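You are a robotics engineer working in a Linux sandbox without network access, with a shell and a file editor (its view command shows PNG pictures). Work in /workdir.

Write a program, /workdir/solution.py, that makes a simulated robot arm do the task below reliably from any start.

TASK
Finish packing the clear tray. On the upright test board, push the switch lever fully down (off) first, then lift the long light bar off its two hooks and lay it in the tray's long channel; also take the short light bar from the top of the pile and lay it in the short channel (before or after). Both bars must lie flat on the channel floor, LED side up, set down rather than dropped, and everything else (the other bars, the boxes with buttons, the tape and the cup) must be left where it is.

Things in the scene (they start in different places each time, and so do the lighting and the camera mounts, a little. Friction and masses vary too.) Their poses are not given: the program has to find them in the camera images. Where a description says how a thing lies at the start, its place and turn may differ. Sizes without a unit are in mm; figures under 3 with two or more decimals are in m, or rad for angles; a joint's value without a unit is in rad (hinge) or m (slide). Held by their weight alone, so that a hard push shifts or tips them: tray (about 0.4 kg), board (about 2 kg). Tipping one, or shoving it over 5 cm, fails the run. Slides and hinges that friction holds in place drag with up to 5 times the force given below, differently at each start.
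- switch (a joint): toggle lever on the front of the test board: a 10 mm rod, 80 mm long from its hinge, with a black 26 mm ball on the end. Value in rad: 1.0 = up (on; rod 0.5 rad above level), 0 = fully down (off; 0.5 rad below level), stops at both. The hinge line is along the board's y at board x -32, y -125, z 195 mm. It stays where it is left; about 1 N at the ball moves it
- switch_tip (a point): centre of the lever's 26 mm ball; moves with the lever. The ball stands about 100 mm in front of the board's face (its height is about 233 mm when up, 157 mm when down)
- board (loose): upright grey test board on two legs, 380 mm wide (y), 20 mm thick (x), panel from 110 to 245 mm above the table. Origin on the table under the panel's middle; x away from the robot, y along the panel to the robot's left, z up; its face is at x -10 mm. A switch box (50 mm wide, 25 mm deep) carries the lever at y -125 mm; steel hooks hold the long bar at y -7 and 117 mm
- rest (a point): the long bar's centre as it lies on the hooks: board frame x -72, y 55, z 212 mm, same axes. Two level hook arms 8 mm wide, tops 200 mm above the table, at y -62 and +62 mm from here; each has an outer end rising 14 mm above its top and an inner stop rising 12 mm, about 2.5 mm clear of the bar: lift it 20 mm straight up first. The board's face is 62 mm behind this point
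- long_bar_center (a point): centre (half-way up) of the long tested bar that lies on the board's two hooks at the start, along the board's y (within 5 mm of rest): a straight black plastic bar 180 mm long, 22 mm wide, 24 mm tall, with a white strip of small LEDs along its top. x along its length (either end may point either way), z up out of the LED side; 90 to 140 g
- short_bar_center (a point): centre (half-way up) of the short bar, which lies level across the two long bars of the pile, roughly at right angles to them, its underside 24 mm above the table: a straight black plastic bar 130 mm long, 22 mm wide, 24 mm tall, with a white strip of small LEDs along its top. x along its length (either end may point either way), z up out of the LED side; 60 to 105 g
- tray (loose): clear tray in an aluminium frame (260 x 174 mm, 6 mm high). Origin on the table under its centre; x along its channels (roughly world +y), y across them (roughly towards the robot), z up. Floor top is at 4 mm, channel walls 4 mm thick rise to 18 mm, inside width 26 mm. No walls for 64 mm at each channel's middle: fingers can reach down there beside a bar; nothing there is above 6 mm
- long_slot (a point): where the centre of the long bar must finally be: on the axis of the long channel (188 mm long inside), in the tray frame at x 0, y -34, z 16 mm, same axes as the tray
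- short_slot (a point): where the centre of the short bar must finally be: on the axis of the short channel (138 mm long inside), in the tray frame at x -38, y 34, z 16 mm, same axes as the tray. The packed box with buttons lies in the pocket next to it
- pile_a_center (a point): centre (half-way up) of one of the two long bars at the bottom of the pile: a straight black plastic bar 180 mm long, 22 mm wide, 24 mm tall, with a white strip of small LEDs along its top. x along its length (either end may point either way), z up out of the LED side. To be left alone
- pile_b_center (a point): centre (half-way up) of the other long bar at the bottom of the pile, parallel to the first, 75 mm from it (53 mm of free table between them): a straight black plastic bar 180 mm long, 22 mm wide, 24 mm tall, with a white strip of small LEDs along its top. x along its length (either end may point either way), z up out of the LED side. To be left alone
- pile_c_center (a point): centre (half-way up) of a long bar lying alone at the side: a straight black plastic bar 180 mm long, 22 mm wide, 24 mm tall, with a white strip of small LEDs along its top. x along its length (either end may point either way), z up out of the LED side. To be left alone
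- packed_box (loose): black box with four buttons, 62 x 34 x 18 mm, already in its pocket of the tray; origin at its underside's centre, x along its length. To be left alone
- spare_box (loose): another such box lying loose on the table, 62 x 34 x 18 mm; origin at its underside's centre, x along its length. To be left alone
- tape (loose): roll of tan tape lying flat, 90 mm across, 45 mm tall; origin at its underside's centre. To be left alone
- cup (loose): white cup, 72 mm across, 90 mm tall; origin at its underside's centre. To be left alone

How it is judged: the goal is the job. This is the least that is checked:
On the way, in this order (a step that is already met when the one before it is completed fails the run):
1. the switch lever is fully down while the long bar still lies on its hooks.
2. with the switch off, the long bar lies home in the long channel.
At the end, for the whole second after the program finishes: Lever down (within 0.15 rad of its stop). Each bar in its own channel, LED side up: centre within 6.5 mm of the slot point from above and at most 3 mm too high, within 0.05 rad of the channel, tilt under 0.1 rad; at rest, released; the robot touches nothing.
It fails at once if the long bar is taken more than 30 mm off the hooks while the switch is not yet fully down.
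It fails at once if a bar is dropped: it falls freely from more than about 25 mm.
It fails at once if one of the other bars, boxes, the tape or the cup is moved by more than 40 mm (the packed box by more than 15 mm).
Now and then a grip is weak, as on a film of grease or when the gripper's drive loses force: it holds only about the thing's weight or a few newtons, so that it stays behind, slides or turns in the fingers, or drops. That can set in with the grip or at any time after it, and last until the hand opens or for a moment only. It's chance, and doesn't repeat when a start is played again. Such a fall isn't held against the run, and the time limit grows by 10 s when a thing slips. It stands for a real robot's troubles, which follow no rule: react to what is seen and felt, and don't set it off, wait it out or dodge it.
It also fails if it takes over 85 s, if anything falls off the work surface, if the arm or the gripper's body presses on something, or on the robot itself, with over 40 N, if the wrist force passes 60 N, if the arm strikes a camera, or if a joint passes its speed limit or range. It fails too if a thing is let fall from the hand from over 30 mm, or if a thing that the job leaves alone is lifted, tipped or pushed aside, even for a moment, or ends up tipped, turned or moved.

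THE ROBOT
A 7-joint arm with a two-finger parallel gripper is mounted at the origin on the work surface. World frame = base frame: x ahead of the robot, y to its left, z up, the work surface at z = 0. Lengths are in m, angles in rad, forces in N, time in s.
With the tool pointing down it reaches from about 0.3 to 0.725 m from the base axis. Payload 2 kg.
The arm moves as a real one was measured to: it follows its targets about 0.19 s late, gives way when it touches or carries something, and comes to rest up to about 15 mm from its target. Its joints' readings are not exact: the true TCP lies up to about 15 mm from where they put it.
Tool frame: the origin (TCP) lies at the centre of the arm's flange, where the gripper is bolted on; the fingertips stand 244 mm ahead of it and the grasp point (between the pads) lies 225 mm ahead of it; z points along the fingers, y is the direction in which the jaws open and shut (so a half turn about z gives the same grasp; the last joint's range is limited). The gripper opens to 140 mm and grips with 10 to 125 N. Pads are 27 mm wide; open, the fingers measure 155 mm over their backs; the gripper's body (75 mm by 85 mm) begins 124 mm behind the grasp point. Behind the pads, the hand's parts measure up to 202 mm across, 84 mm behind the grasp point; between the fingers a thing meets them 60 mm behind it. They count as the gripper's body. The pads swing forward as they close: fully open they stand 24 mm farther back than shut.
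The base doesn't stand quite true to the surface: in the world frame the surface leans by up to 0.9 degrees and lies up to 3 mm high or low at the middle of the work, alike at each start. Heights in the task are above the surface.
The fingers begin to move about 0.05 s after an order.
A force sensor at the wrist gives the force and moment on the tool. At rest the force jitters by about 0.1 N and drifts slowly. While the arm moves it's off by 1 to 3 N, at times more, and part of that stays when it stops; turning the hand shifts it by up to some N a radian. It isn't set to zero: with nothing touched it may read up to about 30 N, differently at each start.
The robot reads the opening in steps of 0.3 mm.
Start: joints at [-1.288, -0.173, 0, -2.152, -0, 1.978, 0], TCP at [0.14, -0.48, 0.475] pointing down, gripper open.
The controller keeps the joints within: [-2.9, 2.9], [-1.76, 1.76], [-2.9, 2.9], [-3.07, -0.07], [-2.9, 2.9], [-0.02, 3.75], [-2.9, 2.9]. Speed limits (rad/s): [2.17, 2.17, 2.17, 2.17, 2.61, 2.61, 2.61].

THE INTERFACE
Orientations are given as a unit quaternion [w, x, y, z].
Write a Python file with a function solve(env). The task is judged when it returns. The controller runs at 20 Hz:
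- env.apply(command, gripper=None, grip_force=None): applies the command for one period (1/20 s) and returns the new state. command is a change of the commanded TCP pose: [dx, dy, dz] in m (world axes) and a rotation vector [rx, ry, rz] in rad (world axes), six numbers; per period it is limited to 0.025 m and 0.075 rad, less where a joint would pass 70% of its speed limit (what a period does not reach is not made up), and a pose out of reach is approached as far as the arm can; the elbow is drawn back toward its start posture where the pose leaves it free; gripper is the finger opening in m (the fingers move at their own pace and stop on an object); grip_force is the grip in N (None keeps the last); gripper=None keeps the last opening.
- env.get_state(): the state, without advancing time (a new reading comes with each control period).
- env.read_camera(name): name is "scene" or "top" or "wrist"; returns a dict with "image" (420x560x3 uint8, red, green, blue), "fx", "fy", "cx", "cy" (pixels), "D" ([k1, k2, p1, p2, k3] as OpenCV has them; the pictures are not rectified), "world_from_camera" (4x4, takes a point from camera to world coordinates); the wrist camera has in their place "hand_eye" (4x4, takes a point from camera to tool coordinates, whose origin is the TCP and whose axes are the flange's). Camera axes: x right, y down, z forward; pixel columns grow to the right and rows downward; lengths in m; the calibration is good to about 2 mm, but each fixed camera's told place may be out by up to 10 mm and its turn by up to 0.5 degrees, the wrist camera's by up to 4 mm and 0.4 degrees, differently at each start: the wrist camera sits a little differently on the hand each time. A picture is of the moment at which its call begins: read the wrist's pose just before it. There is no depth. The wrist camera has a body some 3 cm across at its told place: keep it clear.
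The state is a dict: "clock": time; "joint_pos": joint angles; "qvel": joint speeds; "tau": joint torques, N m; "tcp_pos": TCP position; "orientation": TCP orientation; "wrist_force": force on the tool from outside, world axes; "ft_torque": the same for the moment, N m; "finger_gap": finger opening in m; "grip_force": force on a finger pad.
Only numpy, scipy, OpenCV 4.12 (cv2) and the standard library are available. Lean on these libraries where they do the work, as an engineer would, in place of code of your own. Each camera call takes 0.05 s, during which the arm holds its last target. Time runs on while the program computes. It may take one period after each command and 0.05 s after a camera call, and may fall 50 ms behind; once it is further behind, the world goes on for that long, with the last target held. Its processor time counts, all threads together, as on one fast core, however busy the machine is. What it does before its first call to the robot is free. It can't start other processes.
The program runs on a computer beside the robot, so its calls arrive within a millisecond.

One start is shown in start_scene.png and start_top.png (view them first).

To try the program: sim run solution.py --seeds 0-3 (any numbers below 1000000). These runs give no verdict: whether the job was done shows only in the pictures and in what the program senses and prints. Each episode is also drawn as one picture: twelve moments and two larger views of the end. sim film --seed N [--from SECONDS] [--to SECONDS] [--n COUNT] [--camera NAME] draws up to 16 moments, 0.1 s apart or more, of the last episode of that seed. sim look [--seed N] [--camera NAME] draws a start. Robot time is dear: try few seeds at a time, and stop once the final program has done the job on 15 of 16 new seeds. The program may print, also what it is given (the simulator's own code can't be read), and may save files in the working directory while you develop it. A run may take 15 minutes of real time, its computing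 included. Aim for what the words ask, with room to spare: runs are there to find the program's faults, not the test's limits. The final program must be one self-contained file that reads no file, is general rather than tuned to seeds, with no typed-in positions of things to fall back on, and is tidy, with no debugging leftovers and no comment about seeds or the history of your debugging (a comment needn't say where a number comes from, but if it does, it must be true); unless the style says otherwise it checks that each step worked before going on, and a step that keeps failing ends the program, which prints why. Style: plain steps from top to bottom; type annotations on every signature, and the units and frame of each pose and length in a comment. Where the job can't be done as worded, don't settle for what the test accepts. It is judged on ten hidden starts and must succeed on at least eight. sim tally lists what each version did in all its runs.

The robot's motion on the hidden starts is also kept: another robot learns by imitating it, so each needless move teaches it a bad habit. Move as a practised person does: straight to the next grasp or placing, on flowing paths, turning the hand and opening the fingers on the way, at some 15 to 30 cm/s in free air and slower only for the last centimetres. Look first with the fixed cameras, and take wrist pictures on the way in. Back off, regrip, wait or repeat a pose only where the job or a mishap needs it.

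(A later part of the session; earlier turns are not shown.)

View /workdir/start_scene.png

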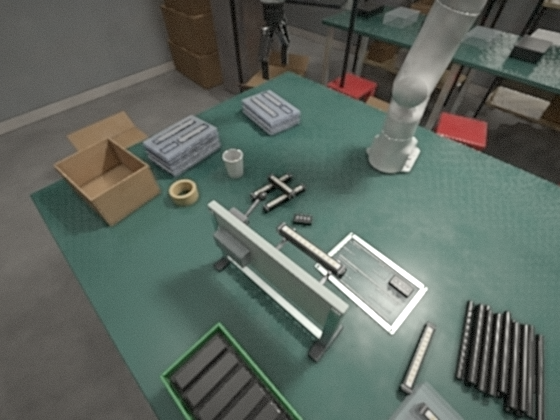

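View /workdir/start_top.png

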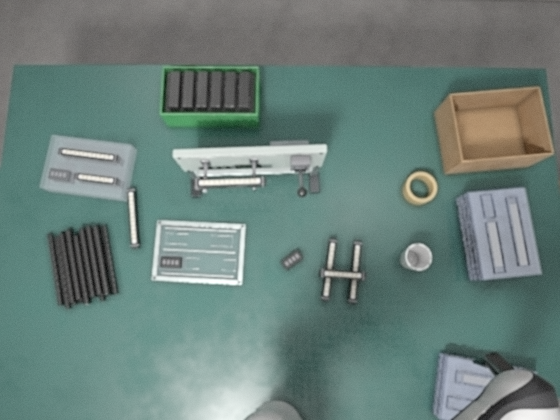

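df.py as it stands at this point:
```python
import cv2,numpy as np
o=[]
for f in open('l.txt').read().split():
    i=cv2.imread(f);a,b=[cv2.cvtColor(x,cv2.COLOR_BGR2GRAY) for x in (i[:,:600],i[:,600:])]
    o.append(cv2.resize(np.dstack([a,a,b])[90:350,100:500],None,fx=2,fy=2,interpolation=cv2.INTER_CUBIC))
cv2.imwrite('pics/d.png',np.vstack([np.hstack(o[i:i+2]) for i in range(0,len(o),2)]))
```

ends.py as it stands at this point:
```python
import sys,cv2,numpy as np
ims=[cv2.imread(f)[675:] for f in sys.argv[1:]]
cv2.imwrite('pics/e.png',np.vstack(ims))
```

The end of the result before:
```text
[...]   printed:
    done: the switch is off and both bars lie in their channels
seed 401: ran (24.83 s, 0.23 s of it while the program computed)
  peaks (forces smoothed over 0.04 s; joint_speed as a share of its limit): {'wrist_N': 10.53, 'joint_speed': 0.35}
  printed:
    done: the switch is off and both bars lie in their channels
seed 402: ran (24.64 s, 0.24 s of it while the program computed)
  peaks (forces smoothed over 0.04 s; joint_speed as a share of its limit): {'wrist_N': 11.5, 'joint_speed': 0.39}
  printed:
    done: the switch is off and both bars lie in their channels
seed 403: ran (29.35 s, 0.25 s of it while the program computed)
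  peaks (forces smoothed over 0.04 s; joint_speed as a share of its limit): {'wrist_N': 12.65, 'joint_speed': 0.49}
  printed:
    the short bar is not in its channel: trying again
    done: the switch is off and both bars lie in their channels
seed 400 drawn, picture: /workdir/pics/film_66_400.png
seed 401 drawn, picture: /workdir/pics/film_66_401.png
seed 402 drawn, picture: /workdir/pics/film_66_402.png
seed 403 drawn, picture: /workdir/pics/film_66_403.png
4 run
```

```bash
cd /workdir && sim run solution.py --seeds 404-407; sim film --seed 403 --from 17 --to 25 --n 16 --camera wrist
```

```text
seed 404: ran (24.39 s, 0.24 s of it while the program computed)
  peaks (forces smoothed over 0.04 s; joint_speed as a share of its limit): {'wrist_N': 11.33, 'joint_speed': 0.33}
  printed:
    done: the switch is off and both bars lie in their channels
seed 405: ran (25.09 s, 0.24 s of it while the program computed)
  peaks (forces smoothed over 0.04 s; joint_speed as a share of its limit): {'wrist_N': 10.84, 'joint_speed': 0.37}
  printed:
    done: the switch is off and both bars lie in their channels
seed 406: ran (24.54 s, 0.24 s of it while the program computed)
  peaks (forces smoothed over 0.04 s; joint_speed as a share of its limit): {'wrist_N': 12.6, 'joint_speed': 0.41}
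  printed:
    done: the switch is off and both bars lie in their channels
seed 407: ran (24.75 s, 0.25 s of it while the program computed)
  peaks (forces smoothed over 0.04 s; joint_speed as a share of its limit): {'wrist_N': 10.9, 'joint_speed': 0.34}
  printed:
    done: the switch is off and both bars lie in their channels
seed 404 drawn, picture: /workdir/pics/film_70_404.png
seed 405 drawn, picture: /workdir/pics/film_70_405.png
seed 406 drawn, picture: /workdir/pics/film_70_406.png
seed 407 drawn, picture: /workdir/pics/film_70_407.png
4 run
picture: /workdir/pics/part_20_403.png
```

View /workdir/pics/part_20_403.png

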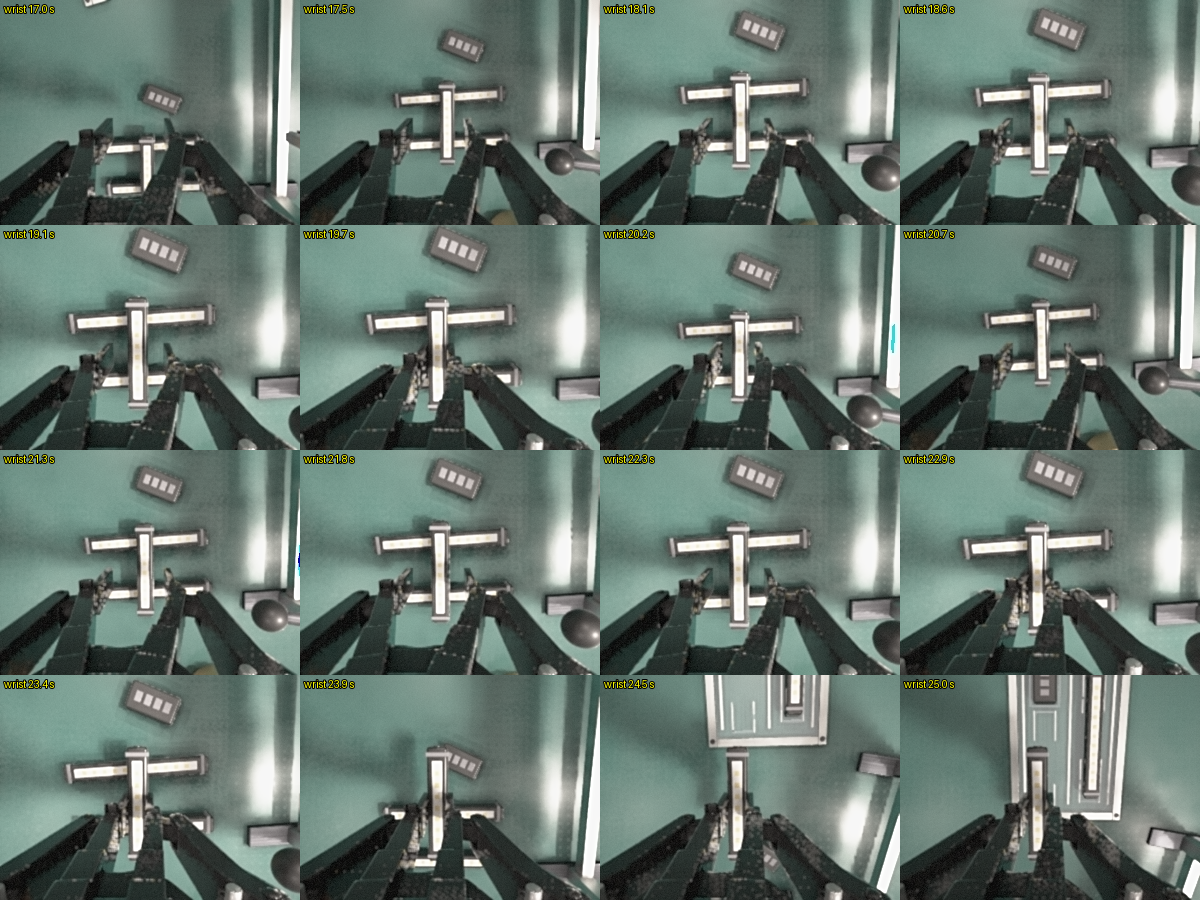

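```bash
cd /workdir && sim run solution.py --seeds 408-411; sim run solution.py --seeds 412-415
```

```text
seed 408: ran (25.53 s, 0.23 s of it while the program computed)
  peaks (forces smoothed over 0.04 s; joint_speed as a share of its limit): {'wrist_N': 13.64, 'joint_speed': 0.56}
  printed:
    done: the switch is off and both bars lie in their channels
seed 409: ran (24.38 s, 0.23 s of it while the program computed)
  peaks (forces smoothed over 0.04 s; joint_speed as a share of its limit): {'wrist_N': 11.11, 'joint_speed': 0.34}
  printed:
    done: the switch is off and both bars lie in their channels
seed 410: ran (25.07 s, 0.23 s of it while the program computed)
  peaks (forces smoothed over 0.04 s; joint_speed as a share of its limit): {'wrist_N': 11.11, 'joint_speed': 0.37}
  printed:
    done: the switch is off and both bars lie in their channels
seed 411: ran (24.73 s, 0.23 s of it while the program computed)
  peaks (forces smoothed over 0.04 s; joint_speed as a share of its limit): {'wrist_N': 11.65, 'joint_speed': 0.4}
  printed:
    done: the switch is off and both bars lie in their channels
seed 408 drawn, picture: /workdir/pics/film_74_408.png
seed 409 drawn, picture: /workdir/pics/film_74_409.png
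seed 410 drawn, picture: /workdir/pics/film_74_410.png
seed 411 drawn, picture: /workdir/pics/film_74_411.png
4 run
seed 412: ran (25.65 s, 0.25 s of it while the program computed)
  peaks (forces smoothed over 0.04 s; joint_speed as a share of its limit): {'wrist_N': 10.69, 'joint_speed': 0.4}
  printed:
    done: the switch is off and both bars lie in their channels
seed 413: ran (24.49 s, 0.24 s of it while the program computed)
  peaks (forces smoothed over 0.04 s; joint_speed as a share of its limit): {'wrist_N': 11.26, 'joint_speed': 0.38}
  printed:
    done: the switch is off and both bars lie in their channels
seed 414: ran (47.16 s, 0.26 s of it while the program computed)
  peaks (forces smoothed over 0.04 s; joint_speed as a share of its limit): {'wrist_N': 16.41, 'joint_speed': 0.38}
  printed:
    the short bar is not in its channel: trying again
    done: the switch is off and both bars lie in their channels
seed 415: ran (25.01 s, 0.26 s of it while the program computed)
  peaks (forces smoothed over 0.04 s; joint_speed as a share of its limit): {'wrist_N': 11.76, 'joint_speed': 0.43}
  printed:
    done: the switch is off and both bars lie in their channels
seed 412 drawn, picture: /workdir/pics/film_78_412.png
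seed 413 drawn, picture: /workdir/pics/film_78_413.png
seed 414 drawn, picture: /workdir/pics/film_78_414.png
seed 415 drawn, picture: /workdir/pics/film_78_415.png
4 run
```

```bash
cd /workdir && sim film --seed 414 --from 16 --to 34 --n 16 --camera wrist | sed 's/picture: //' | xargs -I{} cp {} pics/a.png; for s in $(seq 400 415); do sim film --seed $s --n 2 --camera top; done | sed 's/picture: //' > l.txt; python3 - <<'E'
import cv2,numpy as np,glob
o=[]
for f in open('l.txt').read().split():
    i=cv2.imread(f);a,b=[cv2.cvtColor(x,cv2.COLOR_BGR2GRAY) for x in (i[:,:600],i[:,600:])]
    o.append(cv2.resize(np.dstack([a,a,b])[120:350,110:490],None,fx=1.35,fy=1.35,interpolation=cv2.INTER_CUBIC))
cv2.imwrite('pics/d.png',np.vstack([np.hstack(o[i:i+4]) for i in range(0,16,4)]))
o=[cv2.imread(glob.glob(f'pics/film_*_{s}.png')[0])[675:1075,150:480] for s in range(400,416)]
cv2.imwrite('pics/e.png',np.vstack([np.hstack(o[i:i+4]) for i in range(0,16,4)]))
E
sim tally | tail -8
```

View /workdir/pics/a.png

View /workdir/pics/d.png

View /workdir/pics/e.png

```text
version 21, drop.py: 1 runs, on seeds 13; peak wrist force 12 N, highest fall 58 mm, largest shift of a thing to be left alone 7 mm
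version 22, drop.py: 1 runs, on seeds 6; peak wrist force 17 N, highest fall 175 mm, largest shift of a thing to be left alone 4 mm
version 23, drop.py: 1 runs, on seeds 13; peak wrist force 18 N, highest fall 173 mm, largest shift of a thing to be left alone 0 mm
version 24, solution.py: 8 runs, on seeds 100-107; peak wrist force 16 N, highest fall 1 mm, largest shift of a thing to be left alone 2 mm
version 25, dev.py: 1 runs, on seeds 104; peak wrist force 16 N, highest fall 0 mm, largest shift of a thing to be left alone 1 mm
version 26, dev.py: 4 runs, on seeds 104,211,256,300; peak wrist force 27 N, highest fall 0 mm, largest shift of a thing to be left alone 5 mm
version 27, solution.py: 8 runs, on seeds 300-307; peak wrist force 22 N, highest fall 0 mm, largest shift of a thing to be left alone 0 mm
version 28, solution.py as it stands: 17 runs, on seeds 300,400-415; peak wrist force 16 N, highest fall 0 mm, largest shift of a thing to be left alone 5 mm
```

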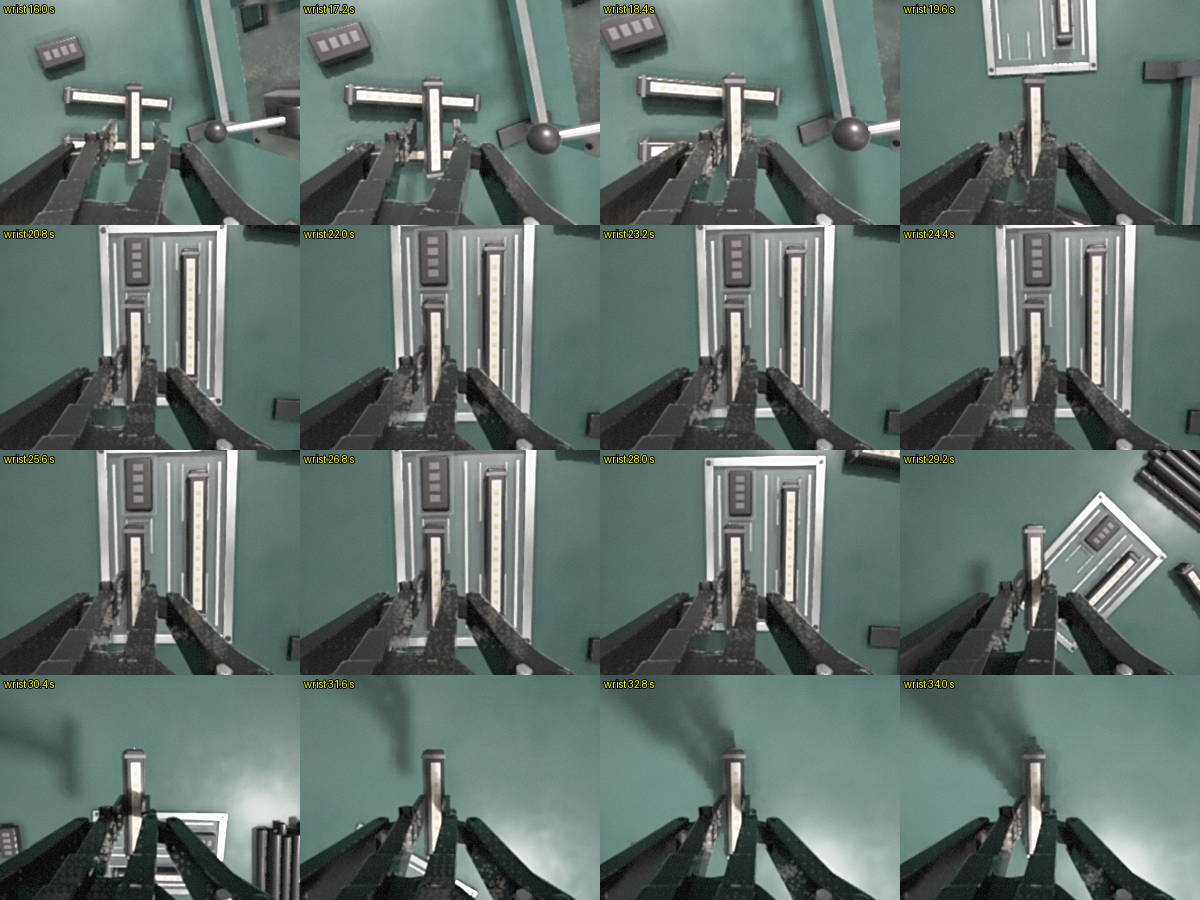

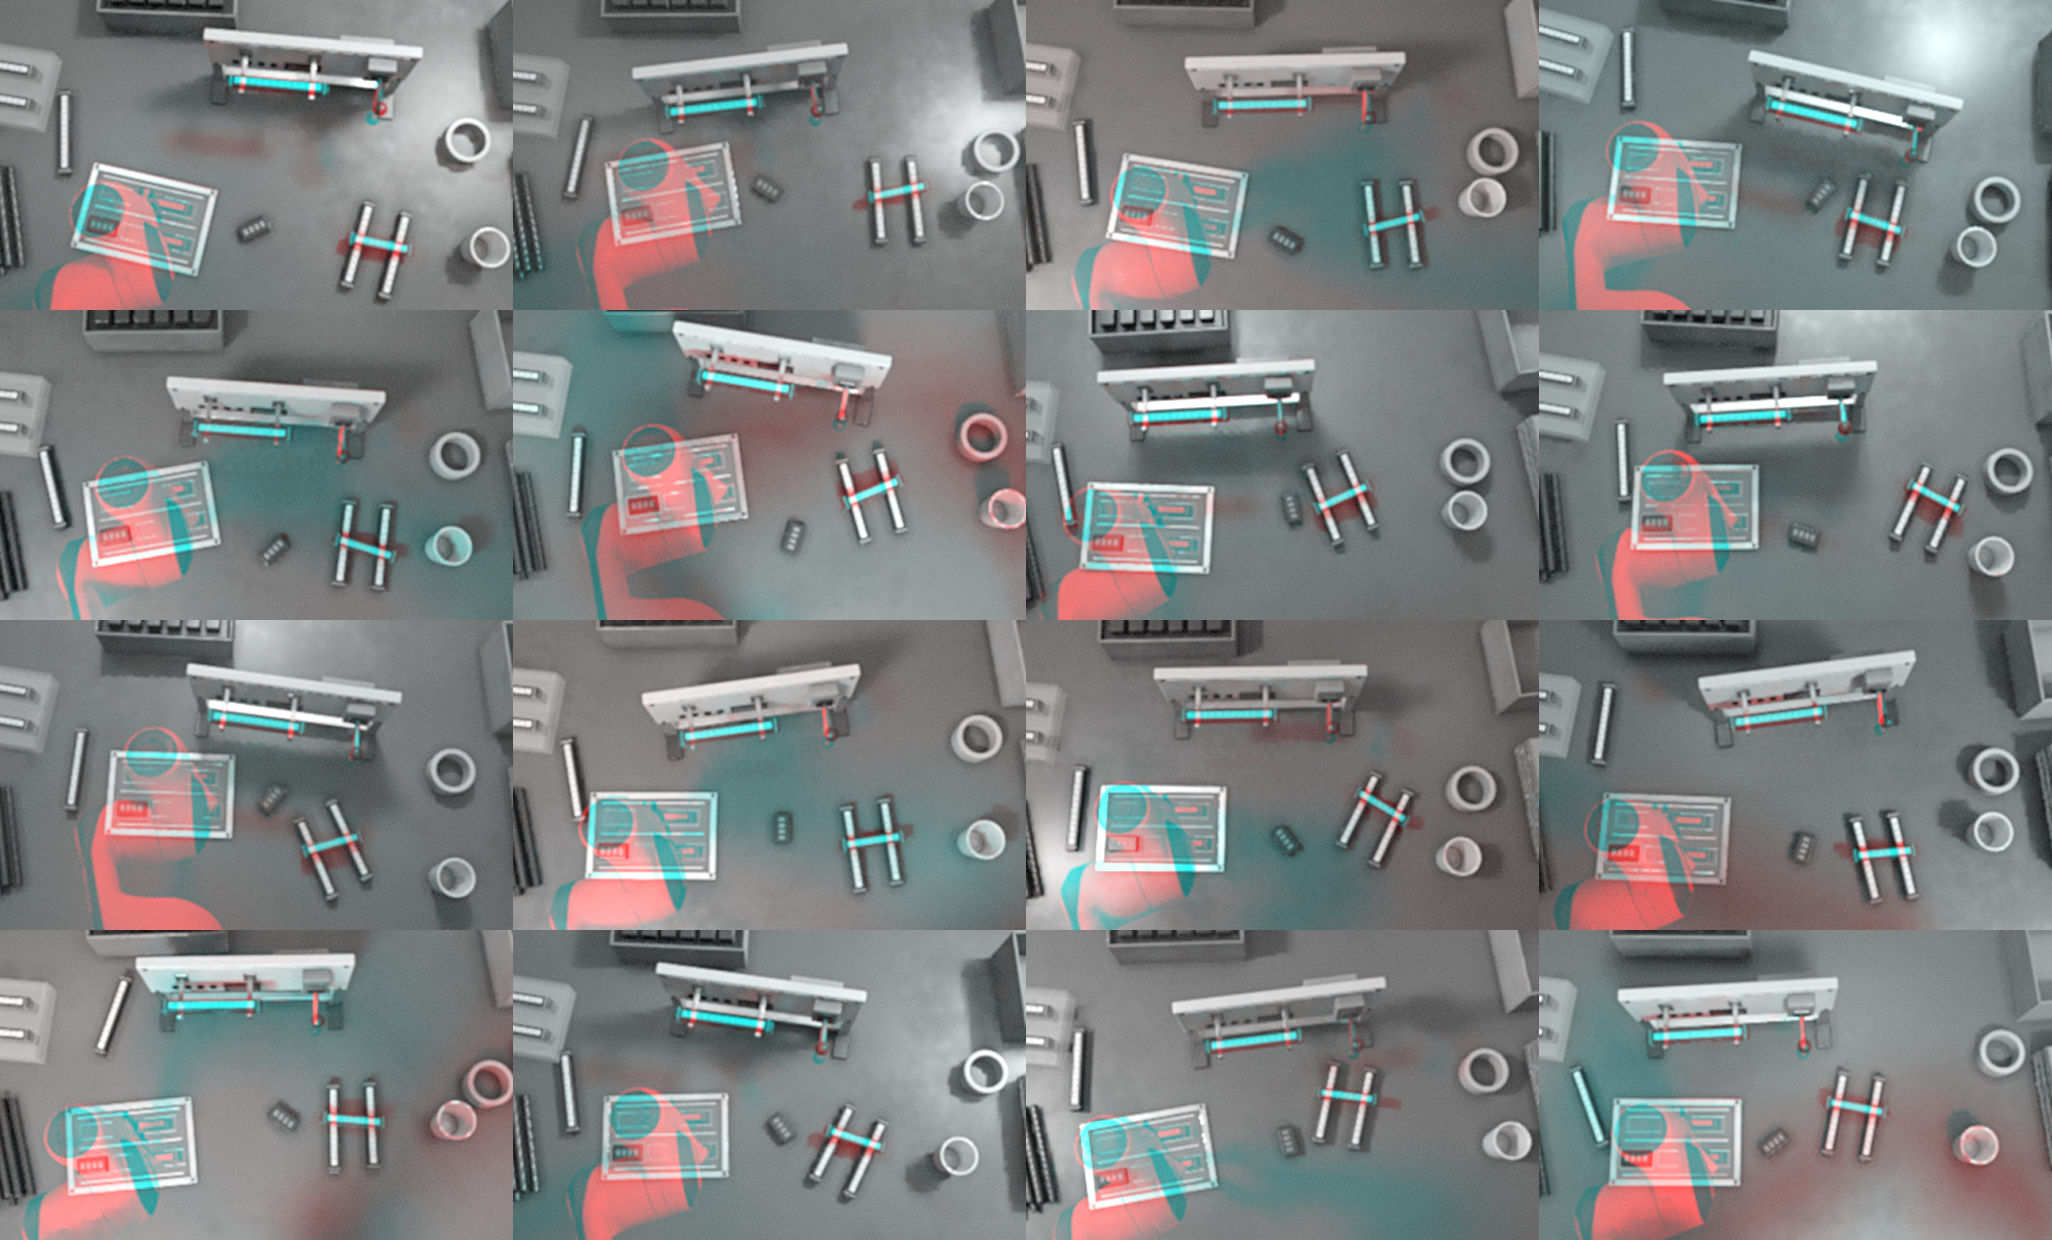

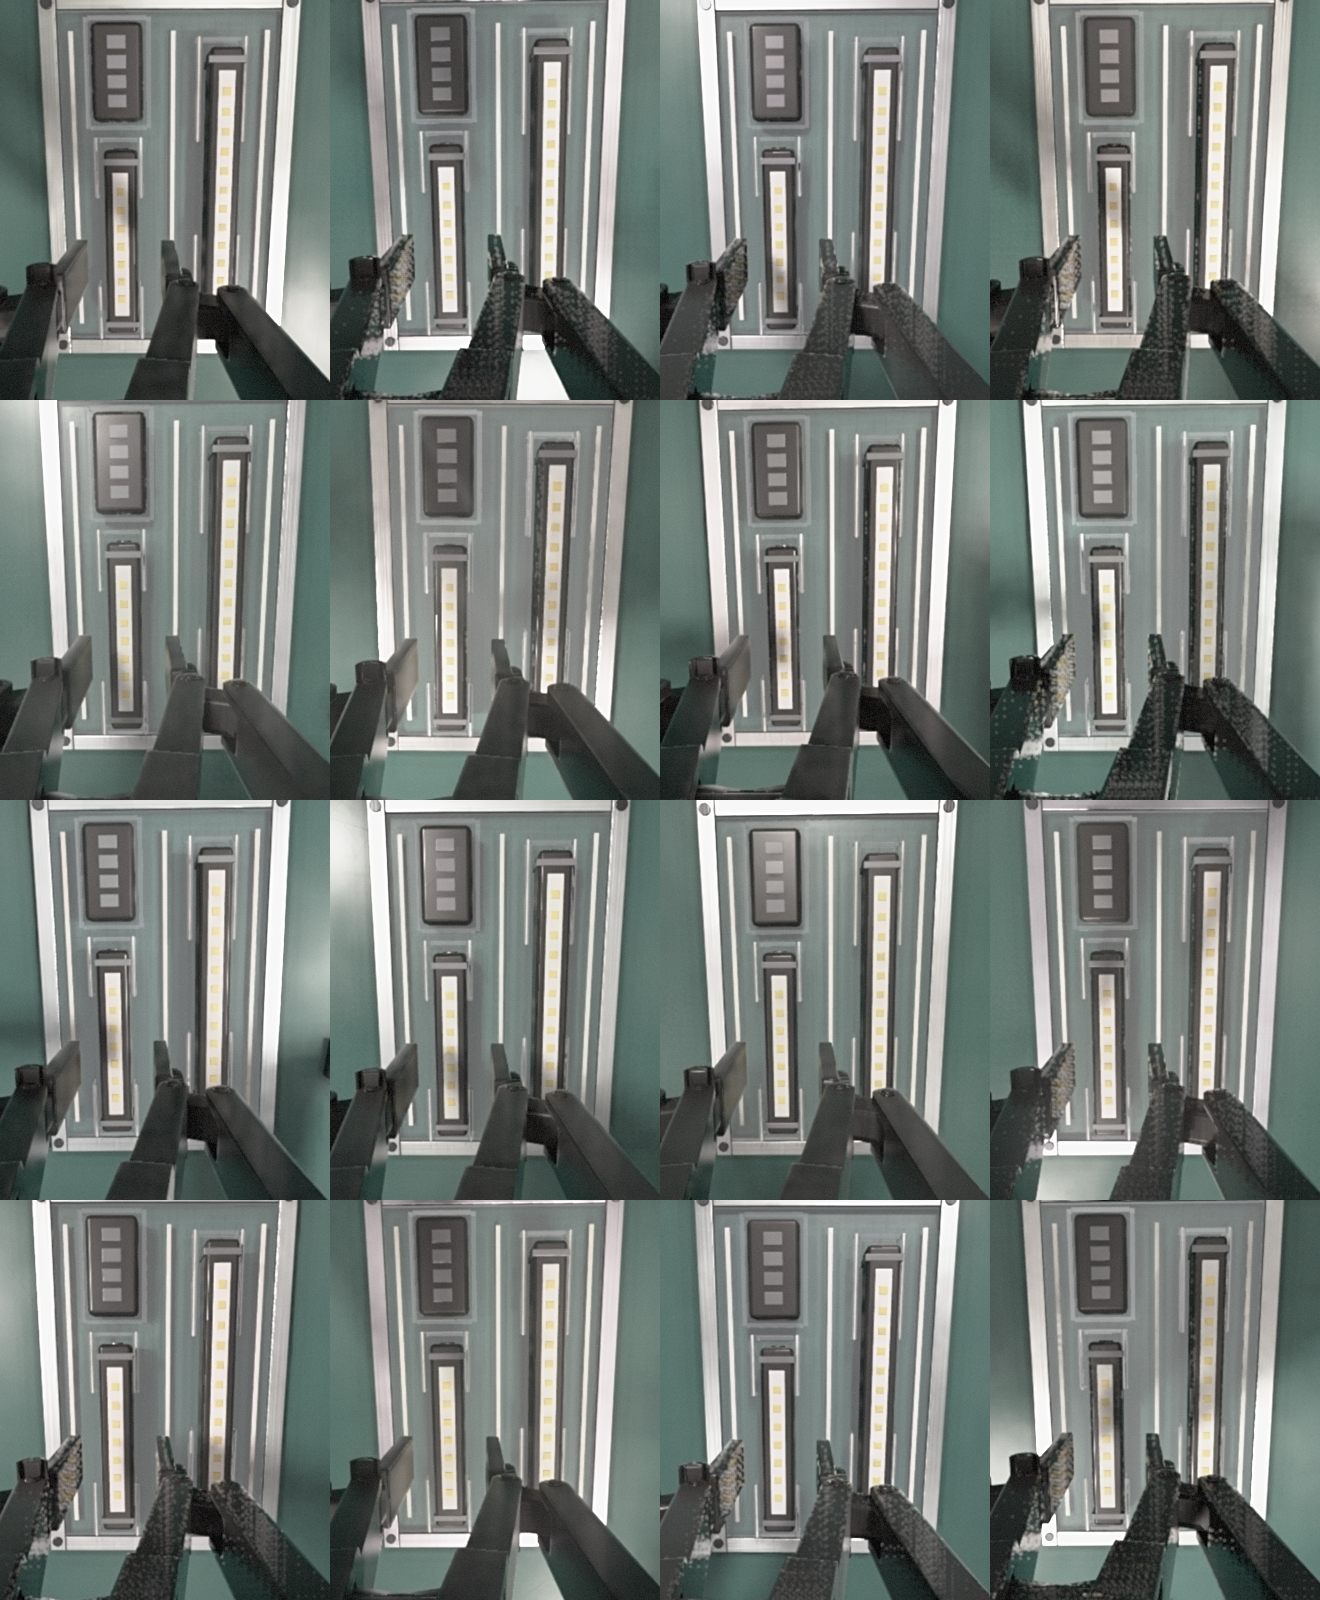

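```bash
cd /workdir && sim tally --help 2>&1 | head; sim tally | head -22; python3 - <<'E'
import cv2,numpy as np
o=[]
for k,f in enumerate(open('l.txt').read().split()):
    i=cv2.imread(f);a,b=[cv2.cvtColor(x,cv2.COLOR_BGR2GRAY).astype(np.float32) for x in (i[:,:600],i[:,600:])]
    a,b=[np.log(cv2.GaussianBlur(x,(0,0),.7)+10)-np.log(cv2.GaussianBlur(x,(0,0),3)+10) for x in (a,b)]
    d=np.clip(128+400*(b-a),0,255).astype(np.uint8)
    o.append(cv2.putText(cv2.resize(d[120:350,110:490],None,fx=1.35,fy=1.35,interpolation=cv2.INTER_CUBIC),str(400+k),(5,20),0,.7,255,2))
cv2.imwrite('pics/d.png',np.vstack([np.hstack(o[i:i+4]) for i in range(0,16,4)]))
E
```

View /workdir/pics/d.png

```text
usage: sim tally [-h] [program]

positional arguments:
  program

options:
  -h, --help  show this help message and exit
versions 1-16: 33 runs
version 17, drop.py: 1 runs, on seeds 11; peak wrist force 32 N, highest fall 22 mm, largest shift of a thing to be left alone 46 mm
version 18, drop.py: 1 runs, on seeds 9; peak wrist force 12 N, highest fall 180 mm, largest shift of a thing to be left alone 0 mm
version 19, drop.py: 1 runs, on seeds 6; peak wrist force 12 N, highest fall 45 mm, largest shift of a thing to be left alone 0 mm
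version 20, drop.py: 1 runs, on seeds 12; peak wrist force 11 N, highest fall 0 mm, largest shift of a thing to be left alone 0 mm
version 21, drop.py: 1 runs, on seeds 13; peak wrist force 12 N, highest fall 58 mm, largest shift of a thing to be left alone 7 mm
version 22, drop.py: 1 runs, on seeds 6; peak wrist force 17 N, highest fall 175 mm, largest shift of a thing to be left alone 4 mm
version 23, drop.py: 1 runs, on seeds 13; peak wrist force 18 N, highest fall 173 mm, largest shift of a thing to be left alone 0 mm
version 24, solution.py: 8 runs, on seeds 100-107; peak wrist force 16 N, highest fall 1 mm, largest shift of a thing to be left alone 2 mm
version 25, dev.py: 1 runs, on seeds 104; peak wrist force 16 N, highest fall 0 mm, largest shift of a thing to be left alone 1 mm
version 26, dev.py: 4 runs, on seeds 104,211,256,300; peak wrist force 27 N, highest fall 0 mm, largest shift of a thing to be left alone 5 mm
version 27, solution.py: 8 runs, on seeds 300-307; peak wrist force 22 N, highest fall 0 mm, largest shift of a thing to be left alone 0 mm
version 28, solution.py as it stands: 17 runs, on seeds 300,400-415; peak wrist force 16 N, highest fall 0 mm, largest shift of a thing to be left alone 5 mm
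```

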